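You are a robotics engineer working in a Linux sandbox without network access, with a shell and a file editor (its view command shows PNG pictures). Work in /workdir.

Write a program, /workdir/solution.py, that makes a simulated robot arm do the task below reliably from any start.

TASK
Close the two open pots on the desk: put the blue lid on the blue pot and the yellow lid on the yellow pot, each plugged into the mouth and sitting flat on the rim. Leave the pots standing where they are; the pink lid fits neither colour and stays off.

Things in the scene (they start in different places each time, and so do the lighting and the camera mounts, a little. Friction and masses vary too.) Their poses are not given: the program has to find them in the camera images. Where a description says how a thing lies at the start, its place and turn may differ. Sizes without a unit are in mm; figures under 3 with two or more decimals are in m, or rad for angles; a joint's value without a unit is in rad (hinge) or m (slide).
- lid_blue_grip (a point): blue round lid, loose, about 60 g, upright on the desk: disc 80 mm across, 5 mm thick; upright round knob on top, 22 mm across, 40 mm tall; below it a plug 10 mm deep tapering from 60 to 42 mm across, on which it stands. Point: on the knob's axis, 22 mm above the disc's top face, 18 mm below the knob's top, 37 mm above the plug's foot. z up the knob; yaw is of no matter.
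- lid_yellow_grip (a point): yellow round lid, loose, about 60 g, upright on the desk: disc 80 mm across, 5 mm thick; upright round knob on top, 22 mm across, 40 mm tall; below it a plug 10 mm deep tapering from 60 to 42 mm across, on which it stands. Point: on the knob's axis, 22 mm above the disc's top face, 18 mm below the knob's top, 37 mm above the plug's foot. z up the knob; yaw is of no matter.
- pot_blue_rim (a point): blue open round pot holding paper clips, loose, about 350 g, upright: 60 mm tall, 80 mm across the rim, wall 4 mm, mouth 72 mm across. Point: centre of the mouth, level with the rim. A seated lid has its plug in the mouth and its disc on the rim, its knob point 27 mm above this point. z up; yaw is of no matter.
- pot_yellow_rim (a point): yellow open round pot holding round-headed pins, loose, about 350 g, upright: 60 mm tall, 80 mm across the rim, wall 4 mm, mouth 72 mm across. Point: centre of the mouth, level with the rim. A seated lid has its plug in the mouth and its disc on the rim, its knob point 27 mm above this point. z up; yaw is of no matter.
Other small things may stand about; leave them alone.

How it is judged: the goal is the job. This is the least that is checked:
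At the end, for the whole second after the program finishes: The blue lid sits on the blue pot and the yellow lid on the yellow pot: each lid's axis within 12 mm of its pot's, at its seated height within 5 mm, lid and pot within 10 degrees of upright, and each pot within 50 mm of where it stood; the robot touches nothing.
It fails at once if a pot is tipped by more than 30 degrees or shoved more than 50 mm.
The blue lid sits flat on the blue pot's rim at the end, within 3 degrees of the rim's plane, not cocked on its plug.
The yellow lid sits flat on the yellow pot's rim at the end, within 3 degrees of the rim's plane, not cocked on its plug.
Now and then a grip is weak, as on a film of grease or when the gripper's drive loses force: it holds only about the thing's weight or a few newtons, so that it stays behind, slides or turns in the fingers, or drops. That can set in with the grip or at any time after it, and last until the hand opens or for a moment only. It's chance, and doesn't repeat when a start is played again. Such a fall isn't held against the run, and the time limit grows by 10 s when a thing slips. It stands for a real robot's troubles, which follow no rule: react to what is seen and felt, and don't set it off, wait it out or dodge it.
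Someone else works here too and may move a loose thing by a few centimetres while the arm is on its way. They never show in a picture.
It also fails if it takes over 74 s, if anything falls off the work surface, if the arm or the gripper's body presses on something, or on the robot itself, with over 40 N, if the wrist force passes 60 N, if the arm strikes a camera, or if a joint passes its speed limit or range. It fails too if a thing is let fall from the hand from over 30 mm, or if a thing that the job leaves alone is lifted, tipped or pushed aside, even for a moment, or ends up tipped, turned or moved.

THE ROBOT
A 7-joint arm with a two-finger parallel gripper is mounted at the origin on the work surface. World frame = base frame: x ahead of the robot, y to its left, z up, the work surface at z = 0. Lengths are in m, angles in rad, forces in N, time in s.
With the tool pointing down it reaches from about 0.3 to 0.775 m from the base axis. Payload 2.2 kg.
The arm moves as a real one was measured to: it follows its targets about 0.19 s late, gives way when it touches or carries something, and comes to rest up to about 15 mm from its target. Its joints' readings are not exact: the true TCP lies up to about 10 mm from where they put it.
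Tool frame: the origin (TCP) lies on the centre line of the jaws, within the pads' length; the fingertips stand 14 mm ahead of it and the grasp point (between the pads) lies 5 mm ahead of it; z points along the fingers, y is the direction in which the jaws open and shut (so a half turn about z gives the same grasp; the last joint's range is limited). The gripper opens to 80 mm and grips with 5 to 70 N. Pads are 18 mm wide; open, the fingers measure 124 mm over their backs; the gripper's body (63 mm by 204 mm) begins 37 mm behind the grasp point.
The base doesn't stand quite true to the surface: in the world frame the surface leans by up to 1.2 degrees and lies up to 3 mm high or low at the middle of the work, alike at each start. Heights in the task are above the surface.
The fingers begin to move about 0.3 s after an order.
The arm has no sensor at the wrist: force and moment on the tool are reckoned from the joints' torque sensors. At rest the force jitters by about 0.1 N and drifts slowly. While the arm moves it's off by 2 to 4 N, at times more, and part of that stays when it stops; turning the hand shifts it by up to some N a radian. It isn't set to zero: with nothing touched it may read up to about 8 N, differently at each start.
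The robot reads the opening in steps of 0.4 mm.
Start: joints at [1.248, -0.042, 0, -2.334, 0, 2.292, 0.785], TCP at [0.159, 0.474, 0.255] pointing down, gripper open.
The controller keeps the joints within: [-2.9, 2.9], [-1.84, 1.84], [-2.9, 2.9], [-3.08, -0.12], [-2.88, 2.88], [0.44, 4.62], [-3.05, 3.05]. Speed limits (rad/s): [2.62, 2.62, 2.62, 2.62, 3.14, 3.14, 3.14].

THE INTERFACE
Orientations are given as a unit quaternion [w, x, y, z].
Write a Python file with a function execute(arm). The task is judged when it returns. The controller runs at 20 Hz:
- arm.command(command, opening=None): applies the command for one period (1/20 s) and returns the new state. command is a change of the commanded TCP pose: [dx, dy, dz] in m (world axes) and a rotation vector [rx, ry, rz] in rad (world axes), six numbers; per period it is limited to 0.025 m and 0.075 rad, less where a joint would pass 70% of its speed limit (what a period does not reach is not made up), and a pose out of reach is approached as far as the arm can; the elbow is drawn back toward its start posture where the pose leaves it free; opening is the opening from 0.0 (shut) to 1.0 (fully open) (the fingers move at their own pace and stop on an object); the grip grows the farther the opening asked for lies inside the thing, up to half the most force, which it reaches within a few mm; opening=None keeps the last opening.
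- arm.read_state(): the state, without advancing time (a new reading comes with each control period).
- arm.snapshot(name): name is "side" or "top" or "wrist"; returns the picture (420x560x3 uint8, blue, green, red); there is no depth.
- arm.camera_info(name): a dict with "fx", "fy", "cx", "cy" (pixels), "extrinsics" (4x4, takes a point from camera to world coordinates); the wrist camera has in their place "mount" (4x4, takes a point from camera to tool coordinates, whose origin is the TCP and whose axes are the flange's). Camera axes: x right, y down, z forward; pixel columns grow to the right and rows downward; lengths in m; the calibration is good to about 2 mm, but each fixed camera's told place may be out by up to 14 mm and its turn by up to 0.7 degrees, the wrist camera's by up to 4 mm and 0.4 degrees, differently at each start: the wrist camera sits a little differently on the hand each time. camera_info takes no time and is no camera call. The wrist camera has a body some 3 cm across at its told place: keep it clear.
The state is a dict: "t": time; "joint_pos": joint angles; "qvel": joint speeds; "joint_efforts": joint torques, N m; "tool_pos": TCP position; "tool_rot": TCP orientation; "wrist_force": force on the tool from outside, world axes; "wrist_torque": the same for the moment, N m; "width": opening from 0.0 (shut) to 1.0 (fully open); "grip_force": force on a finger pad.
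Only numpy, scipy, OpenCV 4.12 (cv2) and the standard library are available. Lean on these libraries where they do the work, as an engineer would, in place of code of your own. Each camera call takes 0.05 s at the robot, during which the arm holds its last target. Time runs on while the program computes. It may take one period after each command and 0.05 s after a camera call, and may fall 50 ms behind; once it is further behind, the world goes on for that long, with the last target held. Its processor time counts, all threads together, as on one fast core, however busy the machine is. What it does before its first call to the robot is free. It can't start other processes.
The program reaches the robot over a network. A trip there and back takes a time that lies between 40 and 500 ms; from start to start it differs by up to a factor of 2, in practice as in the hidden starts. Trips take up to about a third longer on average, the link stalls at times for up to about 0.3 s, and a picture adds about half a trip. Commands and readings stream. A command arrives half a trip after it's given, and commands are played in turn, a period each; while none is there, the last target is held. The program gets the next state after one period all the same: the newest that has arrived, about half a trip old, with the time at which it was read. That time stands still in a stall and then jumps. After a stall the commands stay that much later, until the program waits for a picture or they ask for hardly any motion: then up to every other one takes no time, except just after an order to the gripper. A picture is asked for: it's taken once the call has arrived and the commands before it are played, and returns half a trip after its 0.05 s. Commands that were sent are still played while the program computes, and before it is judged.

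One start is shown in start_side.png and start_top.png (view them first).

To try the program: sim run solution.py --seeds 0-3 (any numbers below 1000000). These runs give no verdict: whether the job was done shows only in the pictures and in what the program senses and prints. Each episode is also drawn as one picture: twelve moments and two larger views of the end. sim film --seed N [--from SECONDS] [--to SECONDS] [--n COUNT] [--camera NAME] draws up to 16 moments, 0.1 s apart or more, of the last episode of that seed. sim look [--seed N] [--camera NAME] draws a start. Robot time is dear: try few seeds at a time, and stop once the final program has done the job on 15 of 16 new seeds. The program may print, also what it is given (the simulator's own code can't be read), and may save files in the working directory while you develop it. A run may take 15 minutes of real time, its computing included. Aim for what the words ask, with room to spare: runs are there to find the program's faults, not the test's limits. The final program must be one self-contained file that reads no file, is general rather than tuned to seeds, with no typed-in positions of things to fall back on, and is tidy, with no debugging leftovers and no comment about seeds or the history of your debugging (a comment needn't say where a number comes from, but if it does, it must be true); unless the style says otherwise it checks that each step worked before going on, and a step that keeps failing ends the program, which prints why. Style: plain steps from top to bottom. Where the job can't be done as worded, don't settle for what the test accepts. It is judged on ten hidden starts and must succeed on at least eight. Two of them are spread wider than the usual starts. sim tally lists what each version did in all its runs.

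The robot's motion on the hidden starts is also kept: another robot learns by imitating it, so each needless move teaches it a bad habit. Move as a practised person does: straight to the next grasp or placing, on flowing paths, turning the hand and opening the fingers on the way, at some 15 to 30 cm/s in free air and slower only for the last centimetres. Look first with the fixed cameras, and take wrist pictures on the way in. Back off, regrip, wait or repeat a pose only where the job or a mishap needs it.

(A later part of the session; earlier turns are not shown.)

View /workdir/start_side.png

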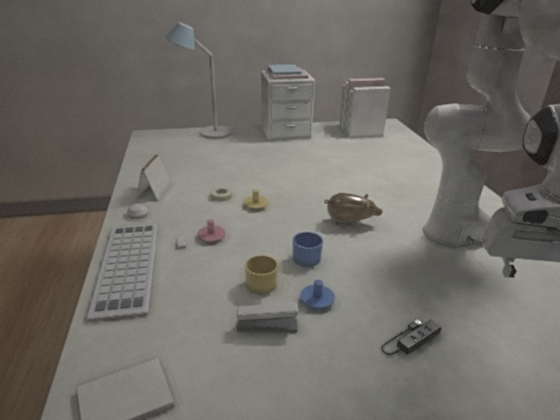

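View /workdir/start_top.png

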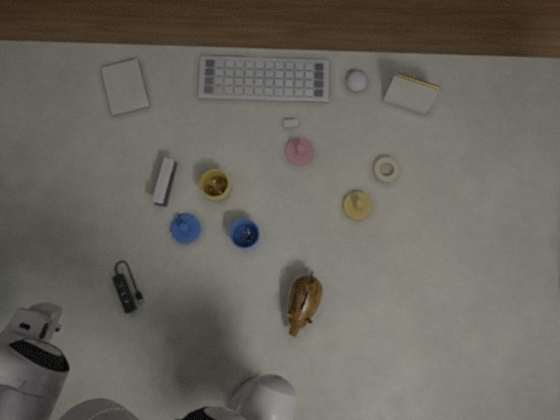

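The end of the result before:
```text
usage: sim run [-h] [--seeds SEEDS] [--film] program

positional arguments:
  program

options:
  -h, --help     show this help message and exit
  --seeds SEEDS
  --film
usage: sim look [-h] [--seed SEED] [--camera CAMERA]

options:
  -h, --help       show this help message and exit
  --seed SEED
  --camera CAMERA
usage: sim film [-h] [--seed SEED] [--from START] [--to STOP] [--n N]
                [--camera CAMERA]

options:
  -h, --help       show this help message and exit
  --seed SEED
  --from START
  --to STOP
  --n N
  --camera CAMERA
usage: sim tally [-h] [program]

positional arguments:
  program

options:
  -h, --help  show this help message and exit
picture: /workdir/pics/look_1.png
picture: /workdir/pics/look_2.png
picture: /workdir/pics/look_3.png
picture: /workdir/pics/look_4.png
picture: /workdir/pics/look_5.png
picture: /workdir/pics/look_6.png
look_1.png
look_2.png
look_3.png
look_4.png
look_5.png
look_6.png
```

```bash
cd /workdir; python3 -c "
import cv2,numpy as np
im=[cv2.imread(f'pics/look_{i}.png') for i in range(1,7)]
print(im[0].shape)
cv2.imwrite('m.png',np.vstack([np.hstack(im[:3]),np.hstack(im[3:])]))"
```

View /workdir/m.png

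```text
(420, 560, 3)
```

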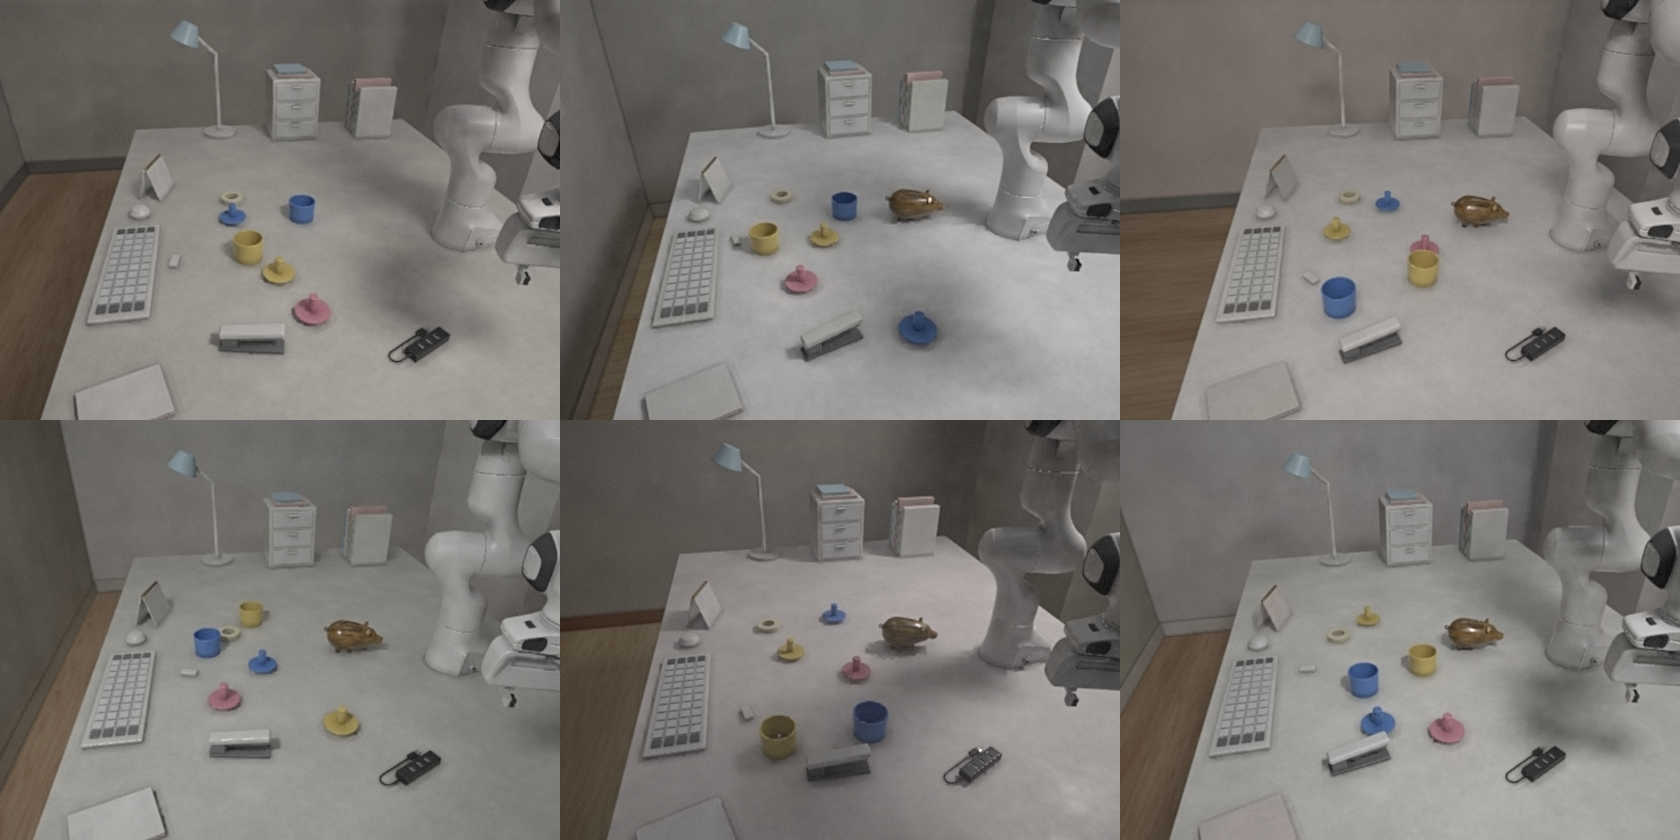

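```bash
cd /workdir; mkdir -p d; cat > probe.py <<'E'
import numpy as np, cv2, pickle, time
from scipy.spatial.transform import Rotation as R
def execute(arm):
    np.set_printoptions(precision=4,suppress=True,linewidth=200)
    tag=str(int(time.time()*1000)%10**8)
    log={'info':{n:arm.camera_info(n) for n in ('side','top','wrist')},'pics':[],'st':[]}
    print(tag,log['info']); s=arm.read_state(); print(s)
    def snap(n):
        a=arm.read_state(); im=arm.snapshot(n); b=arm.read_state(); log['pics'].append((n,im,a,b)); print(n,a['t'],b['t'])
    for n in ('top','side','wrist'): snap(n)
    cmd=np.array(s['tool_pos'])
    def go(p,T,rot=0):
        nonlocal cmd
        p0=cmd.copy(); n=int(T*20); last=0
        for i in range(1,n+11):
            u=min(i/n,1); u=u**3*(10-15*u+6*u*u); q=p0+(np.array(p)-p0)*u
            st=arm.command([*(q-cmd),0,0,rot*(u-last)]); last=u; cmd=q; log['st'].append((cmd.copy(),st))
        snap('wrist'); st=arm.read_state(); print(cmd,st['tool_pos'],st['tool_rot'],st['joint_pos'],st['wrist_force'])
    go([0.42,0.15,0.25],2.2,-1.0)
    go([0.45,0.0,0.2],1.2,-.248)
    go([0.5,-0.15,0.16],1.2)
    snap('top');snap('side')
    go([0.55,0.1,0.16],1.5)
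    pickle.dump(log,open(f'/workdir/d/p{tag}.pk','wb'))
E
sim run probe.py --seeds 0-1; ls d; sim look --seed 0 --camera wrist
```

```text
seed 0: ran (10.68 s)
  peaks (forces smoothed over 0.04 s; joint_speed as a share of its limit): {'wrist_N': 1.02, 'joint_speed': 0.21}
  printed:
    12993611 {'side': {'fx': 430.04633336023016, 'fy': 430.04633336023016, 'cx': 272.9816846996794, 'cy': 217.11810176455342, 'extrinsics': array([[-0.9862,  0.0455, -0.1593,  0.7061],
           [ 0.1599,  0.5134, -0.8431,  0.9278],
           [ 0.0435, -0.8569, -0.5136,  0.666 ],
           [ 0.    ,  0.    ,  0.    ,  1.    ]])}, 'top': {'fx': 502.2684155873685, 'fy': 502.2684155873685, 'cx': 280.13759722799654, 'cy': 208.96592111148465, 'extrinsics': array([[-0.013 , -0.9865,  0.1634,  0.3154],
           [-0.9999,  0.013 , -0.0011, -0.0377],
           [-0.0011, -0.1634, -0.9866,  1.3581],
           [ 0.    ,  0.    ,  0.    ,  1.    ]])}, 'wrist': {'fx': 387.7894688441186, 'fy': 387.7894688441186, 'cx': 273.2228790477812, 'cy': 210.7338349995047, 'mount': array([[ 0.0005, -0.9387, -0.3448,  0.0736],
           [ 1.    ,  0.0005,  0.0001,  0.0143],
           [ 0.0001, -0.3448,  0.9387, -0.0787],
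           [ 0.    ,  0.    ,  0.    ,  1.    ]])}}
    {'t': 0.0, 'joint_pos': array([ 1.2479, -0.0425,  0.0001, -2.3374, -0.    ,  2.2925,  0.7854]), 'qvel': array([-0.0006, -0.0004, -0.0005,  0.0003,  0.0004,  0.0007, -0.0001]), 'joint_efforts': array([  0.1533, -27.7708,   0.1552,  21.2421,   0.6752,   2.024 ,  -0.0239]), 'tool_pos': array([0.1582, 0.473 , 0.2538]), 'tool_rot': array([ 0.0007,  0.8116,  0.5843, -0.001 ]), 'wrist_force': array([ 1.8348,  1.6288, -2.6071]), 'wrist_torque': array([ 0.2148, -0.4282, -0.118 ]), 'grip_force': 0.0, 'width': 0.9998012422360248}
    top 0.0 0.1167
    side 0.1167 0.2583
    wrist 0.2583 0.4
    wrist 3.1 3.2417
    [0.42 0.15 0.25] [0.4134 0.1478 0.2496] [ 0.0035  0.9914  0.1306 -0.0064] [ 0.6114 -0.2088 -0.2672 -2.5259 -0.0794  2.3086  0.9276] [ 7.6174 -2.627  -3.5606]
    wrist 4.9417 5.0833
    [0.45 0.   0.2 ] [0.4443 0.0015 0.2003] [ 0.0054  1.     -0.0026 -0.0077] [ 0.2817 -0.0905 -0.279  -2.5518 -0.0556  2.4487  0.8378] [ 6.1124 -4.3414 -4.0465]
    wrist 6.7833 6.925
    [ 0.5  -0.15  0.16] [ 0.4941 -0.1461  0.1598] [ 0.0013  1.     -0.0022 -0.0075] [-0.042   0.1862 -0.241  -2.3333  0.0628  2.4995  0.4598] [ 6.0555 -2.6868 -3.7144]
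    top 6.925 7.0667
    side 7.0667 7.2083
    wrist 9.2083 9.3583
    [0.55 0.1  0.16] [0.5458 0.1009 0.1591] [-0.0063  1.      0.0025  0.0053] [ 0.1806  0.2686  0.0005 -2.2113  0.0171  2.4924  0.9479] [ 6.2806 -4.5922 -2.6466]
seed 1: ran (10.64 s)
  peaks (forces smoothed over 0.04 s; joint_speed as a share of its limit): {'wrist_N': 1.02, 'joint_speed': 0.21}
  printed:
    12993346 {'side': {'fx': 430.04633336023016, 'fy': 430.04633336023016, 'cx': 272.9816846996794, 'cy': 217.11810176455342, 'extrinsics': array([[-0.982 ,  0.0954, -0.1632,  0.7062],
           [ 0.1891,  0.5088, -0.8399,  0.9412],
           [ 0.0029, -0.8556, -0.5177,  0.6814],
           [ 0.    ,  0.    ,  0.    ,  1.    ]])}, 'top': {'fx': 502.2684155873685, 'fy': 502.2684155873685, 'cx': 280.13759722799654, 'cy': 208.96592111148465, 'extrinsics': array([[-0.0198, -0.985 ,  0.1713,  0.2883],
           [-0.9997,  0.0215,  0.0084, -0.0241],
           [-0.0119, -0.1711, -0.9852,  1.3734],
           [ 0.    ,  0.    ,  0.    ,  1.    ]])}, 'wrist': {'fx': 387.7894688441186, 'fy': 387.7894688441186, 'cx': 273.2228790477812, 'cy': 210.7338349995047, 'mount': array([[ 0.0005, -0.9387, -0.3448,  0.0736],
           [ 1.    ,  0.0005,  0.0001,  0.0143],
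           [ 0.0001, -0.3448,  0.9387, -0.0787],
           [ 0.    ,  0.    ,  0.    ,  1.    ]])}}
    {'t': 0.0, 'joint_pos': array([ 1.2479, -0.0425,  0.0001, -2.3374,  0.    ,  2.2925,  0.7854]), 'qvel': array([-0.0005, -0.0002,  0.0007,  0.0008,  0.0005,  0.0002,  0.    ]), 'joint_efforts': array([ -0.1208, -27.1554,  -0.0876,  22.4545,   0.457 ,   2.8884,  -0.0269]), 'tool_pos': array([0.1582, 0.473 , 0.2538]), 'tool_rot': array([ 0.0007,  0.8115,  0.5843, -0.001 ]), 'wrist_force': array([-0.2817, -2.9058, -0.7088]), 'wrist_torque': array([-0.1237,  0.0265, -0.1107]), 'grip_force': 0.0, 'width': 0.9998012422360248}
    top 0.0 0.1083
    side 0.1083 0.25
    wrist 0.25 0.3833
    wrist 3.0833 3.225
    [0.42 0.15 0.25] [0.4134 0.1478 0.2496] [ 0.0035  0.9914  0.1305 -0.0064] [ 0.6114 -0.2089 -0.2672 -2.5259 -0.0794  2.3086  0.9276] [-5.0609 -1.6634 -0.6272]
    wrist 4.925 5.0667
    [0.45 0.   0.2 ] [0.4443 0.0015 0.2003] [ 0.0054  1.     -0.0027 -0.0077] [ 0.2817 -0.0904 -0.279  -2.5518 -0.0556  2.4487  0.8378] [-5.5005 -2.685   0.5558]
    wrist 6.7667 6.9
    [ 0.5  -0.15  0.16] [ 0.4941 -0.1461  0.1598] [ 0.0013  1.     -0.0021 -0.0075] [-0.0413  0.1862 -0.2417 -2.3333  0.0628  2.4995  0.4598] [-4.7481 -1.3566 -0.618 ]
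    top 6.9 7.0417
    side 7.0417 7.175
    wrist 9.175 9.3167
    [0.55 0.1  0.16] [0.5458 0.1009 0.1591] [-0.0063  1.      0.0025  0.0053] [ 0.1806  0.2685  0.0005 -2.2113  0.0171  2.4923  0.9479] [-6.3972 -1.9877 -0.3081]
seed 0 drawn, picture: /workdir/pics/film_2_0.png
seed 1 drawn, picture: /workdir/pics/film_2_1.png
2 run
p12993346.pk
p12993611.pk
picture: /workdir/pics/look_7.png
```

```bash
cd /workdir; python3 -c "
import cv2,numpy as np,pickle
np.set_printoptions(precision=4,suppress=True,linewidth=200)
L=pickle.load(open('d/p12993611.pk','rb'))
im=[p[1] for p in L['pics']]
cv2.imwrite('m.png',np.vstack([np.hstack(im[:3]),np.hstack(im[3:6]),np.hstack(im[6:9])]))
for c,s in L['st'][:130:2]: print(round(s['t'],3),c,s['tool_pos'],s['tool_pos']-c,s['wrist_force'])
"
```

View /workdir/m.png

```text
0.45 [0.1583 0.473  0.2538] [0.1582 0.473  0.2538] [-0.  0.  0.] [ 1.8533  1.2727 -2.5423]
0.55 [0.159  0.4721 0.2538] [0.1582 0.473  0.2538] [-0.0007  0.0009  0.    ] [ 1.7432  1.1758 -2.6867]
0.65 [0.1614 0.4691 0.2538] [0.1582 0.473  0.2538] [-0.0032  0.004   0.    ] [ 1.8007  1.2834 -2.5601]
0.75 [0.1664 0.4629 0.2537] [0.1582 0.4729 0.2537] [-0.0082  0.01   -0.    ] [ 1.9886  1.872  -2.7121]
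0.85 [0.1743 0.4532 0.2536] [0.1592 0.4718 0.2529] [-0.0151  0.0186 -0.0007] [ 1.9424  2.1318 -1.7039]
0.95 [0.1853 0.4396 0.2534] [0.163  0.4687 0.2512] [-0.0224  0.0291 -0.0023] [ 0.9653  1.751  -2.7749]
1.05 [0.1994 0.4223 0.2532] [0.1702 0.4622 0.2491] [-0.0292  0.0399 -0.0042] [ 1.047   2.7869 -4.1094]
1.15 [0.2161 0.4016 0.253 ] [0.181  0.4516 0.2476] [-0.0352  0.05   -0.0054] [ 1.5535  2.0946 -3.8621]
1.25 [0.2352 0.378  0.2527] [0.195  0.4366 0.2471] [-0.0403  0.0586 -0.0056] [ 1.4723  1.3043 -2.3132]
1.35 [0.2561 0.3523 0.2524] [0.2119 0.4176 0.2473] [-0.0442  0.0653 -0.0051] [ 1.8141  1.293  -3.7637]
1.45 [0.278  0.3253 0.2521] [0.2313 0.3948 0.2478] [-0.0467  0.0696 -0.0043] [ 2.6738  1.5507 -4.1242]
1.55 [0.3003 0.2978 0.2518] [0.2524 0.369  0.2483] [-0.0478  0.0713 -0.0035] [ 3.3854  2.1511 -4.2338]
1.65 [0.3222 0.2707 0.2514] [0.2744 0.3412 0.2487] [-0.0477  0.0705 -0.0027] [ 5.4881  2.6337 -5.6693]
1.75 [0.343  0.245  0.2511] [0.2965 0.3125 0.249 ] [-0.0465  0.0675 -0.0021] [ 3.9753  1.5902 -5.2397]
1.85 [0.3621 0.2215 0.2508] [0.3179 0.2839 0.2492] [-0.0442  0.0625 -0.0016] [ 5.8387 -0.526  -3.5693]
1.95 [0.3789 0.2008 0.2506] [0.3381 0.2566 0.2494] [-0.0408  0.0559 -0.0012] [ 6.1075  0.9738 -4.4036]
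2.05 [0.3929 0.1834 0.2504] [0.3563 0.2313 0.2492] [-0.0366  0.0479 -0.0011] [ 6.9585 -1.6746 -3.7104]
2.15 [0.4039 0.1699 0.2502] [0.3711 0.2084 0.249 ] [-0.0328  0.0385 -0.0012] [ 5.9589 -0.4155 -3.5512]
2.25 [0.4118 0.1601 0.2501] [0.3827 0.1888 0.2493] [-0.0291  0.0287 -0.0008] [ 5.5618 -2.2116 -2.9405]
2.35 [0.4168 0.154  0.25  ] [0.3925 0.1733 0.2501] [-0.0243  0.0193  0.0001] [ 7.1061 -3.631  -5.1492]
2.45 [0.4193 0.1509 0.25  ] [0.4005 0.1621 0.2507] [-0.0188  0.0111  0.0007] [ 6.6033 -1.9061 -3.0606]
2.55 [0.42 0.15 0.25] [0.4064 0.1546 0.2507] [-0.0135  0.0046  0.0007] [ 7.2638 -2.646  -3.1405]
2.65 [0.42 0.15 0.25] [0.4104 0.1501 0.2502] [-0.0096  0.0001  0.0002] [ 7.6555 -2.6395 -3.8631]
2.75 [0.42 0.15 0.25] [0.4125 0.1478 0.2496] [-0.0075 -0.0022 -0.0004] [ 6.1085 -3.0149 -3.8592]
2.85 [0.42 0.15 0.25] [0.4133 0.1474 0.2492] [-0.0067 -0.0026 -0.0008] [ 6.0741 -3.0427 -3.7557]
2.95 [0.42 0.15 0.25] [0.4133 0.1478 0.2491] [-0.0067 -0.0022 -0.0009] [ 6.9095 -2.3203 -3.2221]
3.05 [0.42 0.15 0.25] [0.4132 0.1481 0.2492] [-0.0068 -0.0019 -0.0008] [ 7.6404 -2.0099 -4.0386]
3.292 [0.42   0.1499 0.25  ] [0.4135 0.1476 0.2496] [-0.0066 -0.0023 -0.0004] [ 7.3267 -2.4222 -3.3217]
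3.392 [0.4205 0.1476 0.2492] [0.4136 0.1474 0.2496] [-0.0069 -0.0002  0.0004] [ 7.0219 -2.657  -3.2424]
3.492 [0.4219 0.1403 0.2468] [0.4136 0.1472 0.2496] [-0.0083  0.0069  0.0028] [ 6.0351 -1.9926 -3.0478]
3.592 [0.4246 0.1272 0.2424] [0.4141 0.1461 0.2494] [-0.0105  0.0189  0.007 ] [ 6.2386 -0.9182 -3.7897]
3.692 [0.4283 0.1087 0.2362] [0.4159 0.1418 0.2485] [-0.0123  0.0331  0.0122] [ 5.5678 -1.2004 -3.9718]
3.792 [0.4327 0.0867 0.2289] [0.4194 0.1328 0.2462] [-0.0133  0.0462  0.0173] [ 6.3354 -2.2955 -2.86  ]
3.892 [0.4373 0.0633 0.2211] [0.4235 0.1187 0.2416] [-0.0138  0.0553  0.0205] [ 7.0624 -1.4258 -2.732 ]
3.992 [0.4417 0.0413 0.2138] [0.428  0.0991 0.2349] [-0.0137  0.0578  0.0212] [ 5.6109 -1.7196 -1.5167]
4.092 [0.4454 0.0228 0.2076] [0.4327 0.0757 0.2273] [-0.0127  0.0528  0.0197] [ 6.8661 -1.9836 -3.7081]
4.192 [0.4481 0.0097 0.2032] [0.4371 0.0517 0.2197] [-0.011   0.042   0.0164] [ 6.5693 -3.5318 -3.94  ]
4.292 [0.4495 0.0024 0.2008] [0.4406 0.0305 0.2129] [-0.0089  0.0281  0.0121] [ 7.266  -4.3039 -3.8743]
4.392 [0.45   0.0001 0.2   ] [0.4427 0.0148 0.2071] [-0.0073  0.0147  0.007 ] [ 6.6183 -4.6626 -4.1473]
4.492 [0.45 0.   0.2 ] [0.4436 0.0051 0.2028] [-0.0064  0.0051  0.0028] [ 7.8187 -4.9909 -2.4229]
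4.592 [0.45 0.   0.2 ] [0.444  0.0005 0.2005] [-0.006   0.0005  0.0005] [ 6.7039 -4.6611 -3.4113]
4.692 [0.45 0.   0.2 ] [ 0.4441 -0.0006  0.1998] [-0.0059 -0.0006 -0.0002] [ 5.8803 -4.1621 -3.4849]
4.792 [0.45 0.   0.2 ] [0.4442 0.0002 0.2   ] [-0.0058  0.0002 -0.    ] [ 5.6854 -4.2411 -3.8492]
4.892 [0.45 0.   0.2 ] [0.4442 0.0011 0.2001] [-0.0058  0.0011  0.0001] [ 6.2422 -4.072  -4.0847]
5.133 [ 0.45   -0.0001  0.2   ] [0.4443 0.0014 0.2003] [-0.0057  0.0015  0.0004] [ 6.0295 -4.5312 -4.0873]
5.233 [ 0.4508 -0.0024  0.1994] [0.4443 0.0011 0.2004] [-0.0065  0.0035  0.001 ] [ 5.8346 -4.8389 -3.3991]
5.333 [ 0.4532 -0.0097  0.1974] [0.4443 0.0009 0.2004] [-0.0089  0.0106  0.003 ] [ 5.738  -4.4916 -3.9559]
5.433 [ 0.4576 -0.0228  0.1939] [ 0.4445 -0.0002  0.2003] [-0.0131  0.0227  0.0064] [ 6.3342 -5.1432 -3.4362]
5.533 [ 0.4638 -0.0413  0.189 ] [ 0.4452 -0.0046  0.1995] [-0.0185  0.0367  0.0105] [ 6.9348 -4.2931 -3.922 ]
5.633 [ 0.4711 -0.0633  0.1831] [ 0.4475 -0.0138  0.1976] [-0.0236  0.0495  0.0145] [ 6.1086 -2.6553 -3.5213]
5.733 [ 0.4789 -0.0867  0.1769] [ 0.4519 -0.0283  0.1946] [-0.027   0.0584  0.0177] [ 6.9228 -3.6055 -1.2515]
5.833 [ 0.4862 -0.1087  0.171 ] [ 0.4579 -0.0479  0.1902] [-0.0283  0.0608  0.0192] [ 7.4833 -2.5345 -3.7852]
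5.933 [ 0.4924 -0.1272  0.1661] [ 0.4649 -0.0708  0.1849] [-0.0275  0.0563  0.0188] [ 7.2087 -3.815  -3.7702]
6.033 [ 0.4968 -0.1403  0.1626] [ 0.472  -0.0941  0.1789] [-0.0248  0.0462  0.0163] [ 7.5826 -3.795  -3.5725]
6.133 [ 0.4992 -0.1476  0.1606] [ 0.4786 -0.1149  0.173 ] [-0.0206  0.0326  0.0123] [ 6.514  -5.9186 -4.007 ]
6.233 [ 0.5    -0.1499  0.16  ] [ 0.484  -0.1315  0.1676] [-0.0159  0.0184  0.0076] [ 6.9392 -5.7568 -4.1452]
6.333 [ 0.5  -0.15  0.16] [ 0.488  -0.1429  0.1635] [-0.012   0.0071  0.0035] [ 7.9568 -4.115  -3.7004]
6.433 [ 0.5  -0.15  0.16] [ 0.4906 -0.1483  0.1609] [-0.0094  0.0017  0.0009] [ 7.1082 -4.9797 -3.0553]
6.533 [ 0.5  -0.15  0.16] [ 0.4923 -0.1489  0.1599] [-0.0077  0.0011 -0.0001] [ 6.8732 -4.8719 -3.1943]
6.633 [ 0.5  -0.15  0.16] [ 0.4933 -0.1475  0.1599] [-0.0067  0.0025 -0.0001] [ 6.4459 -3.6771 -2.7777]
6.733 [ 0.5  -0.15  0.16] [ 0.4939 -0.1464  0.1599] [-0.0061  0.0036 -0.0001] [ 7.1651 -3.1678 -3.6661]
7.258 [ 0.5    -0.1499  0.16  ] [ 0.4941 -0.1466  0.1597] [-0.0059  0.0034 -0.0003] [ 5.9171 -3.0012 -3.7967]
7.358 [ 0.5004 -0.1479  0.16  ] [ 0.4941 -0.1464  0.1597] [-0.0063  0.0014 -0.0003] [ 6.0174 -3.4463 -3.9001]
7.458 [ 0.5018 -0.1411  0.16  ] [ 0.4942 -0.1461  0.1596] [-0.0075 -0.005  -0.0004] [ 6.555  -4.1962 -4.2293]
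7.558 [ 0.5043 -0.1283  0.16  ] [ 0.4946 -0.1448  0.1595] [-0.0098 -0.0164 -0.0005] [ 7.3636 -3.4117 -3.1922]
```

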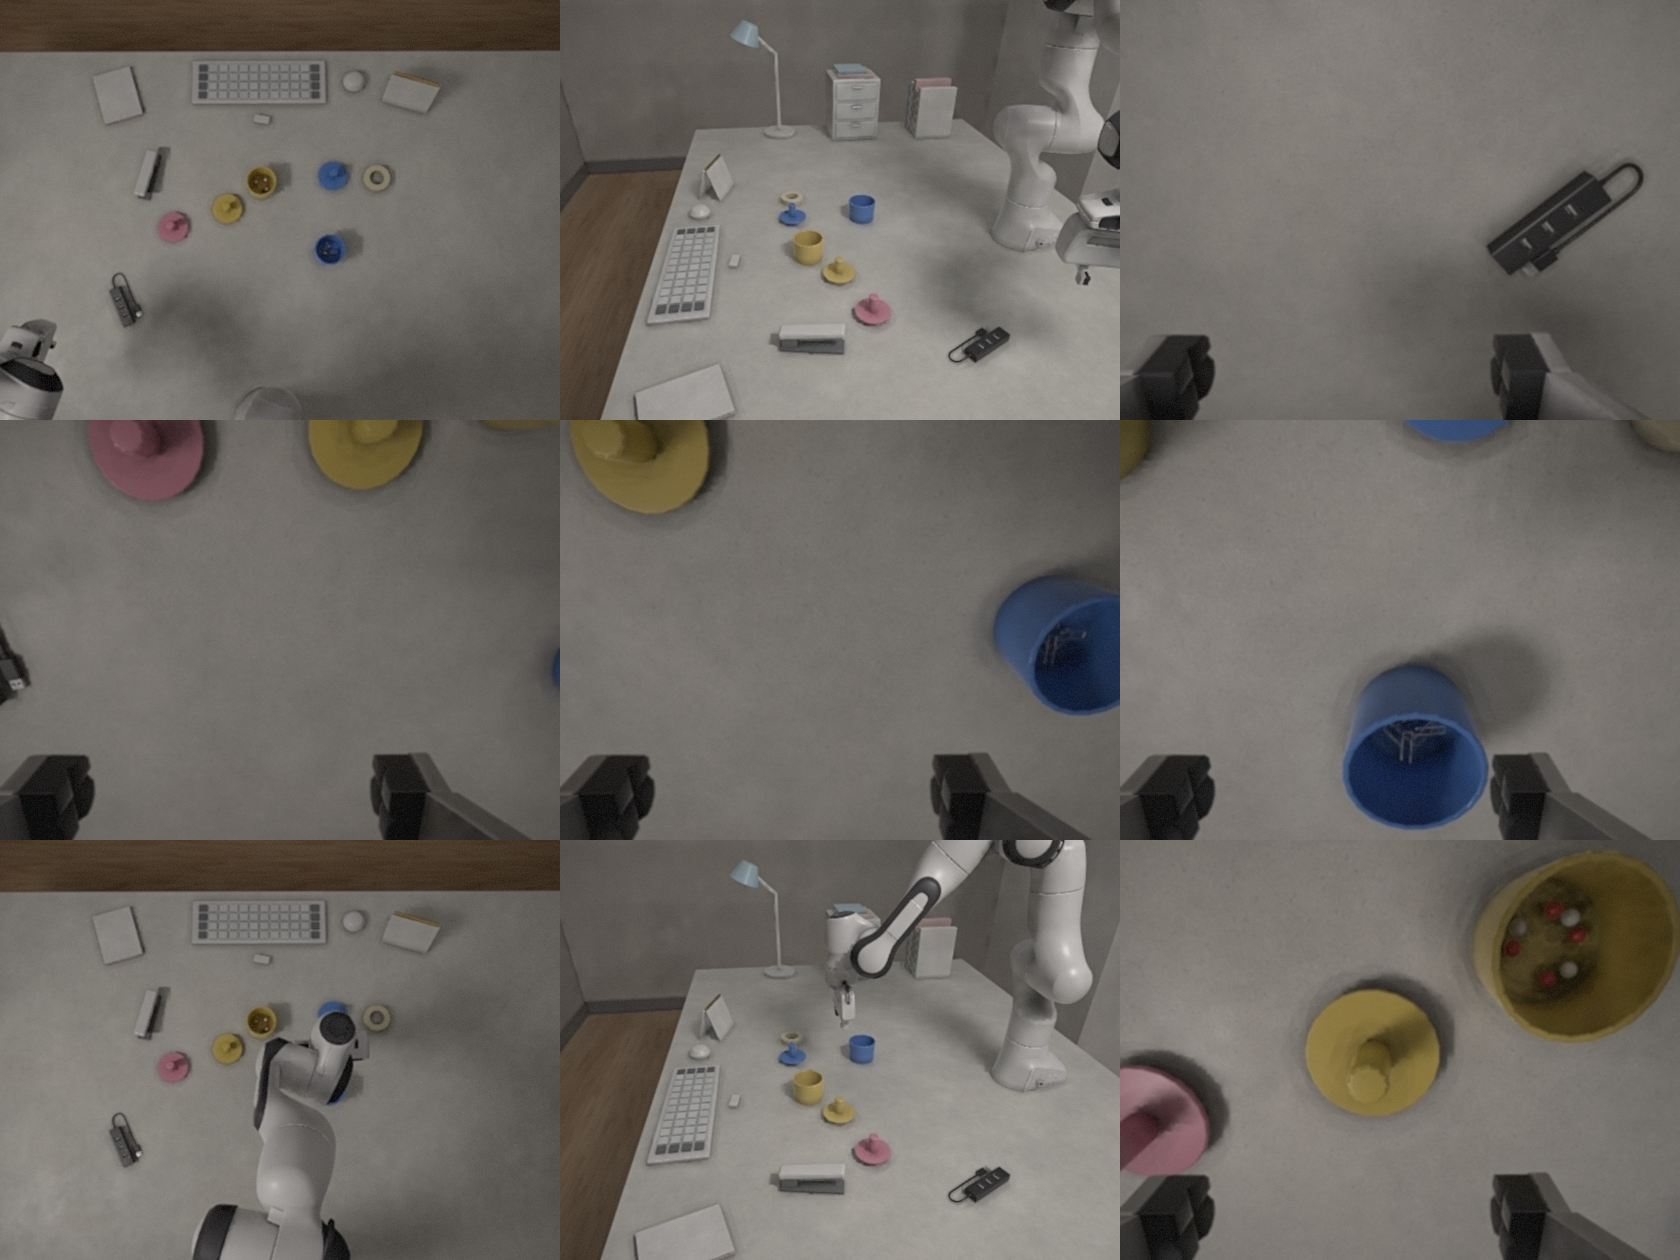

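```bash
cd /workdir; for s in $(seq 0 15); do f=$(sim look --seed $s --camera top | awk '{print $2}'); cp $f d/top_$s.png;  done; python3 -c "
import cv2,numpy as np,pickle
im=[cv2.imread(f'd/top_{i}.png')[80:350,90:450] for i in range(16)]
cv2.imwrite('m.png',cv2.resize(np.vstack([np.hstack(im[i:i+4]) for i in range(0,16,4)]),None,fx=1.3,fy=1.3))
L=pickle.load(open('d/p12993611.pk','rb'))
o=[]
for k in (5,8):
  I=L['pics'][k][1]; h=cv2.cvtColor(I,cv2.COLOR_BGR2HSV)
  o.append(np.hstack([I,cv2.cvtColor(h[...,1],8),cv2.applyColorMap(h[...,0]*2,2)]))
cv2.imwrite('m2.png',np.vstack(o))
for i in range(16):
  h=cv2.cvtColor(cv2.blur(cv2.imread(f'd/top_{i}.png'),(3,3)),cv2.COLOR_BGR2HSV)
  m=(h[...,1]>90).astype('u1'); m[:80]=0
  n,l,st,c=cv2.connectedComponentsWithStats(m)
  print(i,np.median(h[150:300,400:450].reshape(-1,3),0),[(int(st[k,4]),*np.median(h[l==k],0).astype(int).tolist()) for k in range(1,n) if st[k,4]>100])
"
```

View /workdir/m.png

View /workdir/m2.png

```text
0 [ 20.  20. 117.] [(589, 109, 140, 117), (693, 21, 154, 84), (677, 23, 140, 132), (217, 174, 93, 122), (617, 111, 142, 73)]
1 [ 18.  11. 110.] [(653, 22, 157, 91), (228, 174, 93, 123), (609, 23, 143, 115), (587, 110, 146, 60), (615, 109, 139, 79), (1277, 17, 150, 67)]
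2 [  8.   9. 113.] [(560, 111, 148, 67), (583, 23, 143, 115), (600, 109, 144, 100), (646, 21, 157, 69), (313, 173, 94, 111), (1264, 17, 146, 66)]
3 [ 20.  19. 111.] [(596, 110, 148, 64), (719, 22, 154, 79), (587, 109, 135, 116), (671, 23, 133, 126), (1361, 18, 152, 68)]
4 [  7.  17. 135.] [(705, 21, 152, 78), (597, 23, 137, 127), (602, 111, 152, 56), (298, 174, 94, 110), (590, 109, 131, 124), (1316, 17, 153, 80)]
5 [ 24.  11. 114.] [(604, 110, 149, 70), (594, 109, 139, 113), (614, 23, 144, 109), (643, 22, 156, 75), (106, 174, 100, 92), (1218, 18, 146, 70)]
6 [ 12.   8. 129.] [(521, 110, 121, 87), (551, 22, 123, 122), (405, 112, 107, 74), (647, 21, 134, 79), (1053, 16, 108, 68)]
7 [ 15.  13. 117.] [(557, 111, 144, 59), (183, 173, 96, 98), (608, 110, 136, 108), (672, 21, 162, 67), (660, 22, 138, 114)]
8 [ 23.  19. 130.] [(577, 109, 138, 103), (165, 174, 93, 113), (676, 23, 145, 112), (575, 110, 143, 63), (691, 22, 153, 80)]
9 [ 20.  26. 115.] [(725, 21, 155, 90), (570, 110, 148, 72), (671, 22, 144, 120), (332, 174, 94, 125), (589, 109, 121, 122)]
10 [ 15.  19. 110.] [(600, 22, 132, 131), (435, 112, 113, 90), (627, 21, 138, 87), (551, 110, 120, 116), (1132, 16, 117, 70)]
11 [ 21.  20. 133.] [(522, 110, 143, 76), (293, 174, 95, 117), (571, 109, 135, 114), (673, 21, 156, 78), (675, 23, 142, 126)]
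12 [ 24.  10. 132.] [(697, 22, 154, 84), (627, 23, 138, 129), (626, 109, 133, 111), (255, 173, 93, 120), (590, 111, 146, 67), (1342, 17, 150, 72)]
13 [ 10.   7. 112.] [(423, 111, 113, 76), (545, 110, 117, 110), (551, 20, 113, 81), (577, 23, 126, 113), (1070, 17, 118, 70)]
14 [  8.   8. 126.] [(579, 111, 144, 62), (610, 23, 137, 113), (596, 110, 134, 107), (656, 21, 151, 72), (286, 173, 94, 108), (1312, 17, 151, 65)]
15 [ 12.  10. 130.] [(530, 22, 122, 118), (247, 112, 99, 69), (507, 20, 110, 78), (534, 110, 110, 100), (1055, 16, 111, 70)]
```

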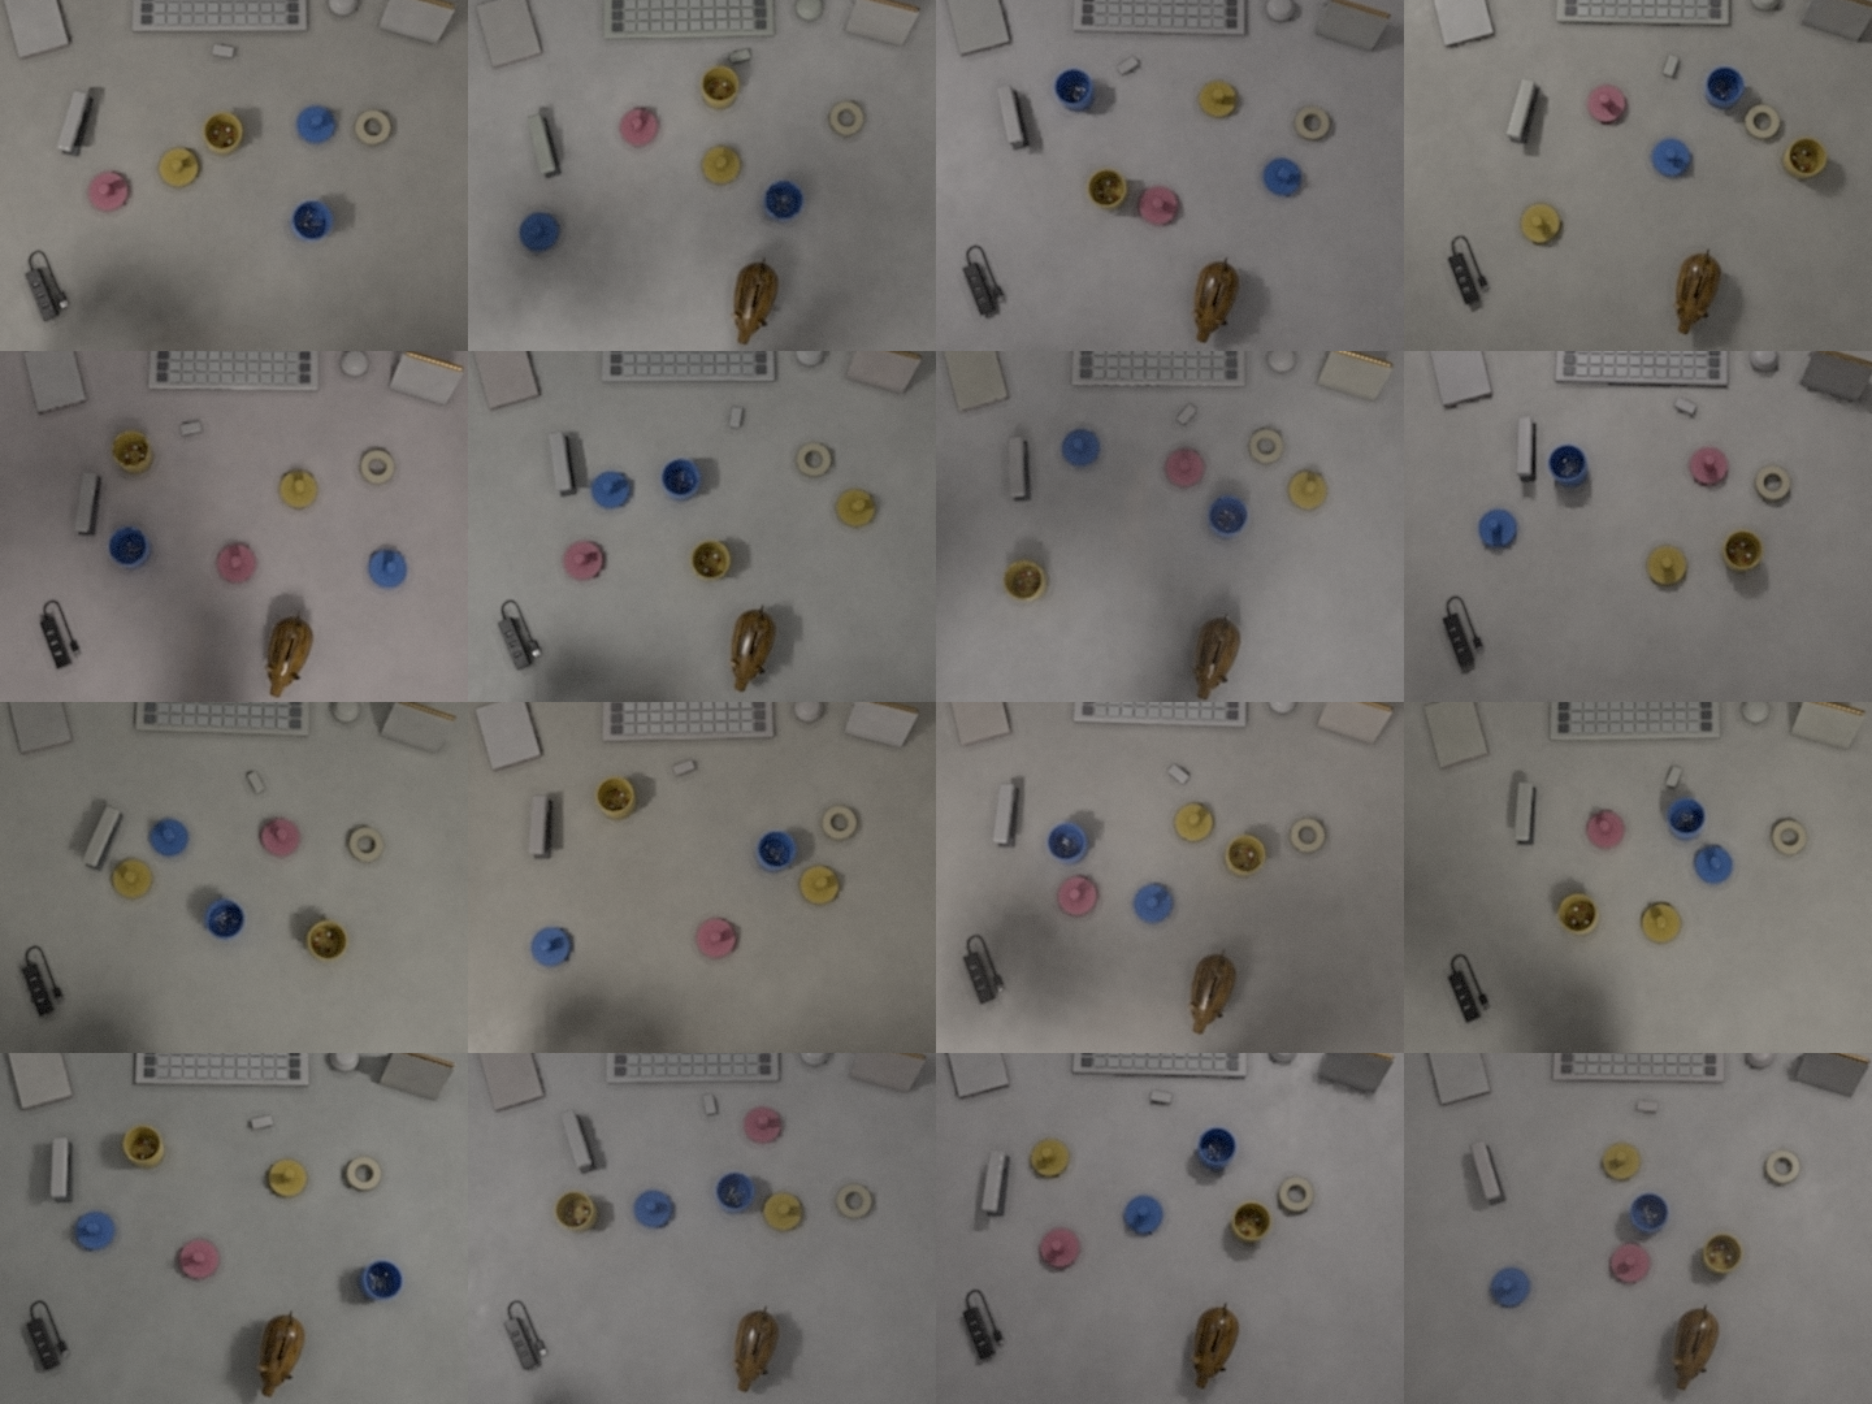

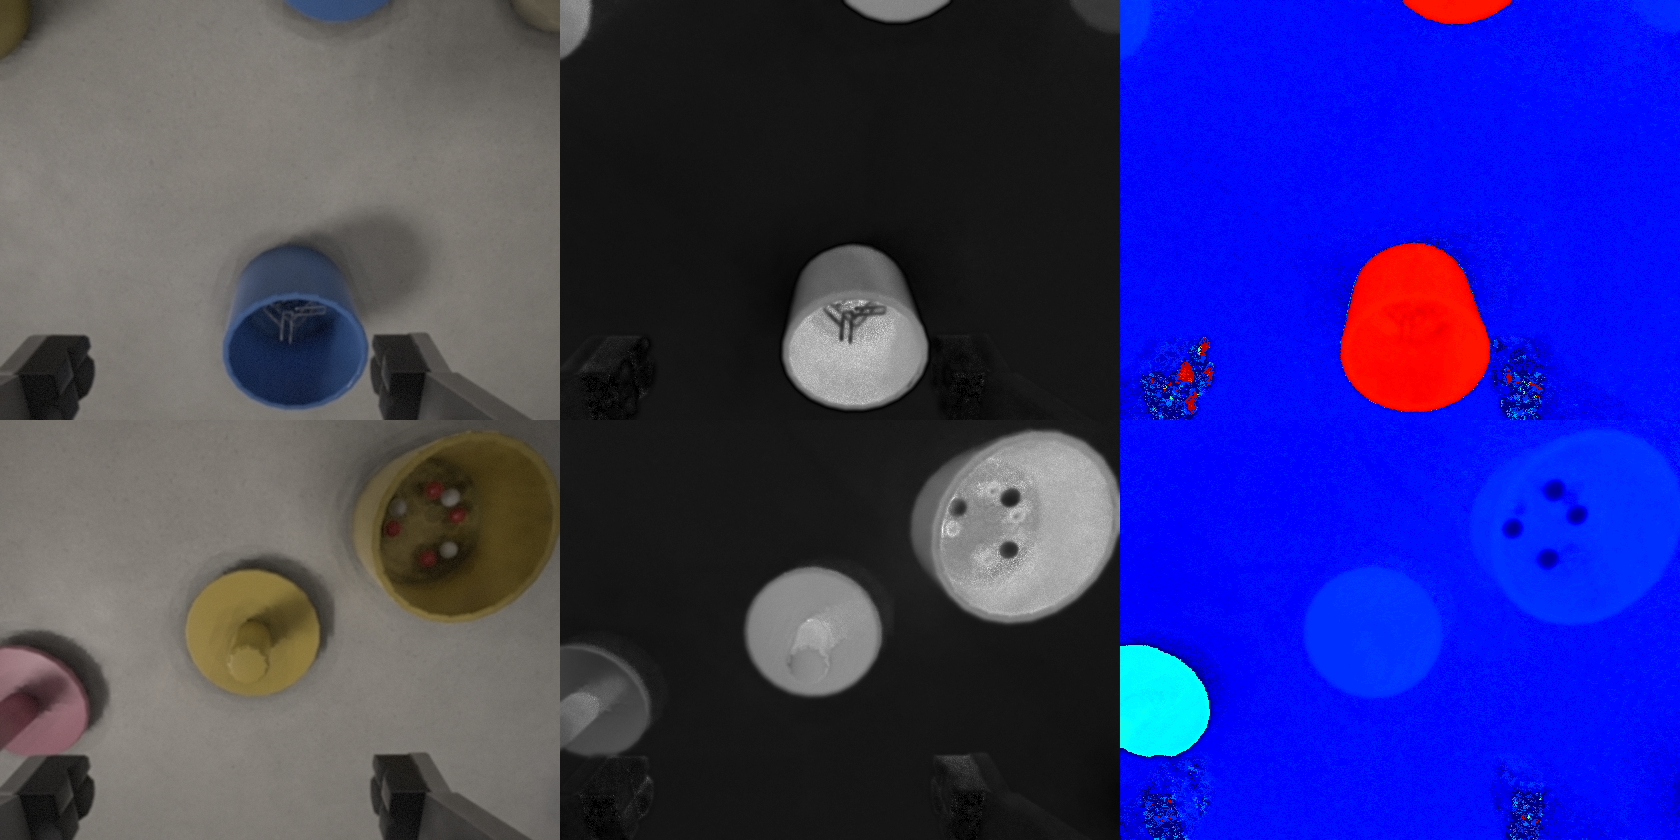

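```bash
cd /workdir; cat > probe2.py <<'E'
import numpy as np, cv2, pickle, time
def execute(arm):
    log={'info':{n:arm.camera_info(n) for n in ('side','top','wrist')},'pics':[],'st':[]}
    s=arm.read_state()
    def snap(n):
        a=arm.read_state(); im=arm.snapshot(n); b=arm.read_state(); log['pics'].append((n,im,a,b,len(log['st'])))
    cmd=np.array(s['tool_pos'])
    def go(p,T,rot=0,hold=14,op=None,pics=()):
        nonlocal cmd
        p0=cmd.copy(); n=int(T*20); last=0
        for i in range(1,n+hold+1):
            u=min(i/n,1); u=u*u*(3-2*u); q=p0+(np.array(p)-p0)*u
            st=arm.command([*(q-cmd),0,0,rot*(u-last)],op); last=u; cmd=q; log['st'].append((cmd.copy(),st))
            if i in pics: snap('wrist')
        print(np.round(cmd,4),np.round(1e3*(st['tool_pos']-cmd),1),np.round(st['tool_rot'],4))
    go([0.57,0.12,0.18],2.6,-1.248); snap('wrist')
    go([0.57,-0.12,0.18],1.4,pics=(8,12,16,20,24,28)); snap('wrist')
    go([0.57,-0.12,0.12],.6,op=.5); snap('wrist')
    for d in ([4,0],[4,0],[-4,0],[-4,0],[-4,0],[0,4],[0,4],[0,4],[0,-4],[0,-4]):
        go(cmd+[d[0]/1e3,d[1]/1e3,0],.3)
    go([0.57,0.04,0.18],1.,op=0.); snap('wrist')
    go([0.57,0.04,0.12],.6,op=.7); snap('wrist')
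    go([0.45,-0.15,0.15],1.2,op=.7); snap('wrist')
    go([0.45,-0.15,0.1],.8,op=.7); snap('wrist')
    pickle.dump(log,open(f'/workdir/d/q.pk','wb'))
E
sim run probe2.py --seeds 0; python3 -c "
import pickle,numpy as np,cv2
L=pickle.load(open('d/q.pk','rb'))
t=np.array([s['t'] for c,s in L['st']]);C=np.array([c for c,s in L['st']]);P=np.array([s['tool_pos'] for c,s in L['st']]);W=np.array([s['width'] for c,s in L['st']])
im=np.full((1200,1800,3),255,'u1')
def pl(y,off,sc,col): cv2.polylines(im,[np.c_[np.arange(len(y))*1800/len(y),off-np.clip(y*sc,-190,190)].astype('i4')],False,col,1,16)
for k in range(3):
  pl(0*t,200+400*k,1,(200,200,200))
  pl((P-np.roll(C,5,0))[:,k],200+400*k,1e4,(0,0,255)); pl(C[:,k]-C[140,k],200+400*k,1e4,(255,0,0));pl(P[:,k]-C[140,k],200+400*k,1e4,(0,160,0))
cv2.imwrite('m.png',im); print(W[106:132].round(2),W[330:372].round(2)); print(np.unique(np.diff(t).round(3),return_counts=True))
"
```

View /workdir/m.png

```text
seed 0: ran (26.27 s)
  peaks (forces smoothed over 0.04 s; joint_speed as a share of its limit): {'wrist_N': 1.31, 'joint_speed': 0.17}
  printed:
    [0.57 0.12 0.18] [-3.7  0.4 -2.3] [-9.0e-04  1.0e+00  4.5e-03  5.8e-03]
    [ 0.57 -0.12  0.18] [-2.4  3.6 -3.3] [-8.0e-04  1.0e+00 -4.8e-03  5.1e-03]
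    [ 0.57 -0.12  0.12] [-4.8  3.3 -2.6] [-0.0034  1.     -0.0018 -0.0084]
    [ 0.574 -0.12   0.12 ] [-5.7  3.2 -0.7] [-0.0037  1.      0.0025 -0.0055]
    [ 0.578 -0.12   0.12 ] [-6.4  3.4  1.2] [-0.0031  1.      0.0025 -0.0028]
    [ 0.574 -0.12   0.12 ] [-2.6  2.6  1.1] [-0.0031  1.      0.0025 -0.003 ]
    [ 0.57 -0.12  0.12] [-0.2  2.  -0.2] [-0.0033  1.      0.0024 -0.0046]
    [ 0.566 -0.12   0.12 ] [ 0.7  1.8 -2.6] [-0.0039  1.      0.0023 -0.0078]
    [ 0.566 -0.116  0.12 ] [ 1.   1.5 -3. ] [-0.0043  1.      0.0022 -0.0083]
    [ 0.566 -0.112  0.12 ] [ 1.1  1.1 -3.5] [-0.0047  0.9999  0.0021 -0.0088]
    [ 0.566 -0.108  0.12 ] [ 1.3  0.5 -4. ] [-0.0052  0.9999  0.0019 -0.0089]
    [ 0.566 -0.112  0.12 ] [ 1.   2.9 -4. ] [-5.100e-03  9.999e-01  6.000e-04 -8.800e-03]
    [ 0.566 -0.116  0.12 ] [ 0.3  3.1 -4. ] [-0.0047  0.9999 -0.0021 -0.0088]
    [0.57 0.04 0.18] [ 4.1  3.5 -4.5] [-0.0065  1.      0.003   0.0043]
    [0.57 0.04 0.12] [-5.1  1.1 -2.6] [-5.500e-03  9.999e-01  9.000e-04 -1.000e-02]
    [ 0.45 -0.15  0.15] [ 0.9  0.  -3.4] [ 0.0029  0.9999 -0.0033 -0.0122]
    [ 0.45 -0.15  0.1 ] [-4.6  3.1  0. ] [ 0.0029  0.9999 -0.0027 -0.0099]
seed 0 drawn, picture: /workdir/pics/film_3_0.png
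1 run
[1.   1.   1.   1.   1.   1.   1.   1.   1.   0.98 0.93 0.88 0.82 0.75
 0.69 0.63 0.57 0.52 0.51 0.5  0.5  0.5  0.5  0.5  0.5  0.5 ] [0.5  0.5  0.5  0.5  0.5  0.5  0.5  0.5  0.5  0.5  0.5  0.48 0.43 0.38
 0.32 0.25 0.19 0.13 0.07 0.02 0.01 0.   0.   0.   0.   0.   0.   0.
 0.   0.   0.   0.   0.   0.   0.   0.   0.   0.   0.   0.   0.   0.  ]
(array([0.05 , 0.192, 0.2  ]), array([449,   8,   4]))
```

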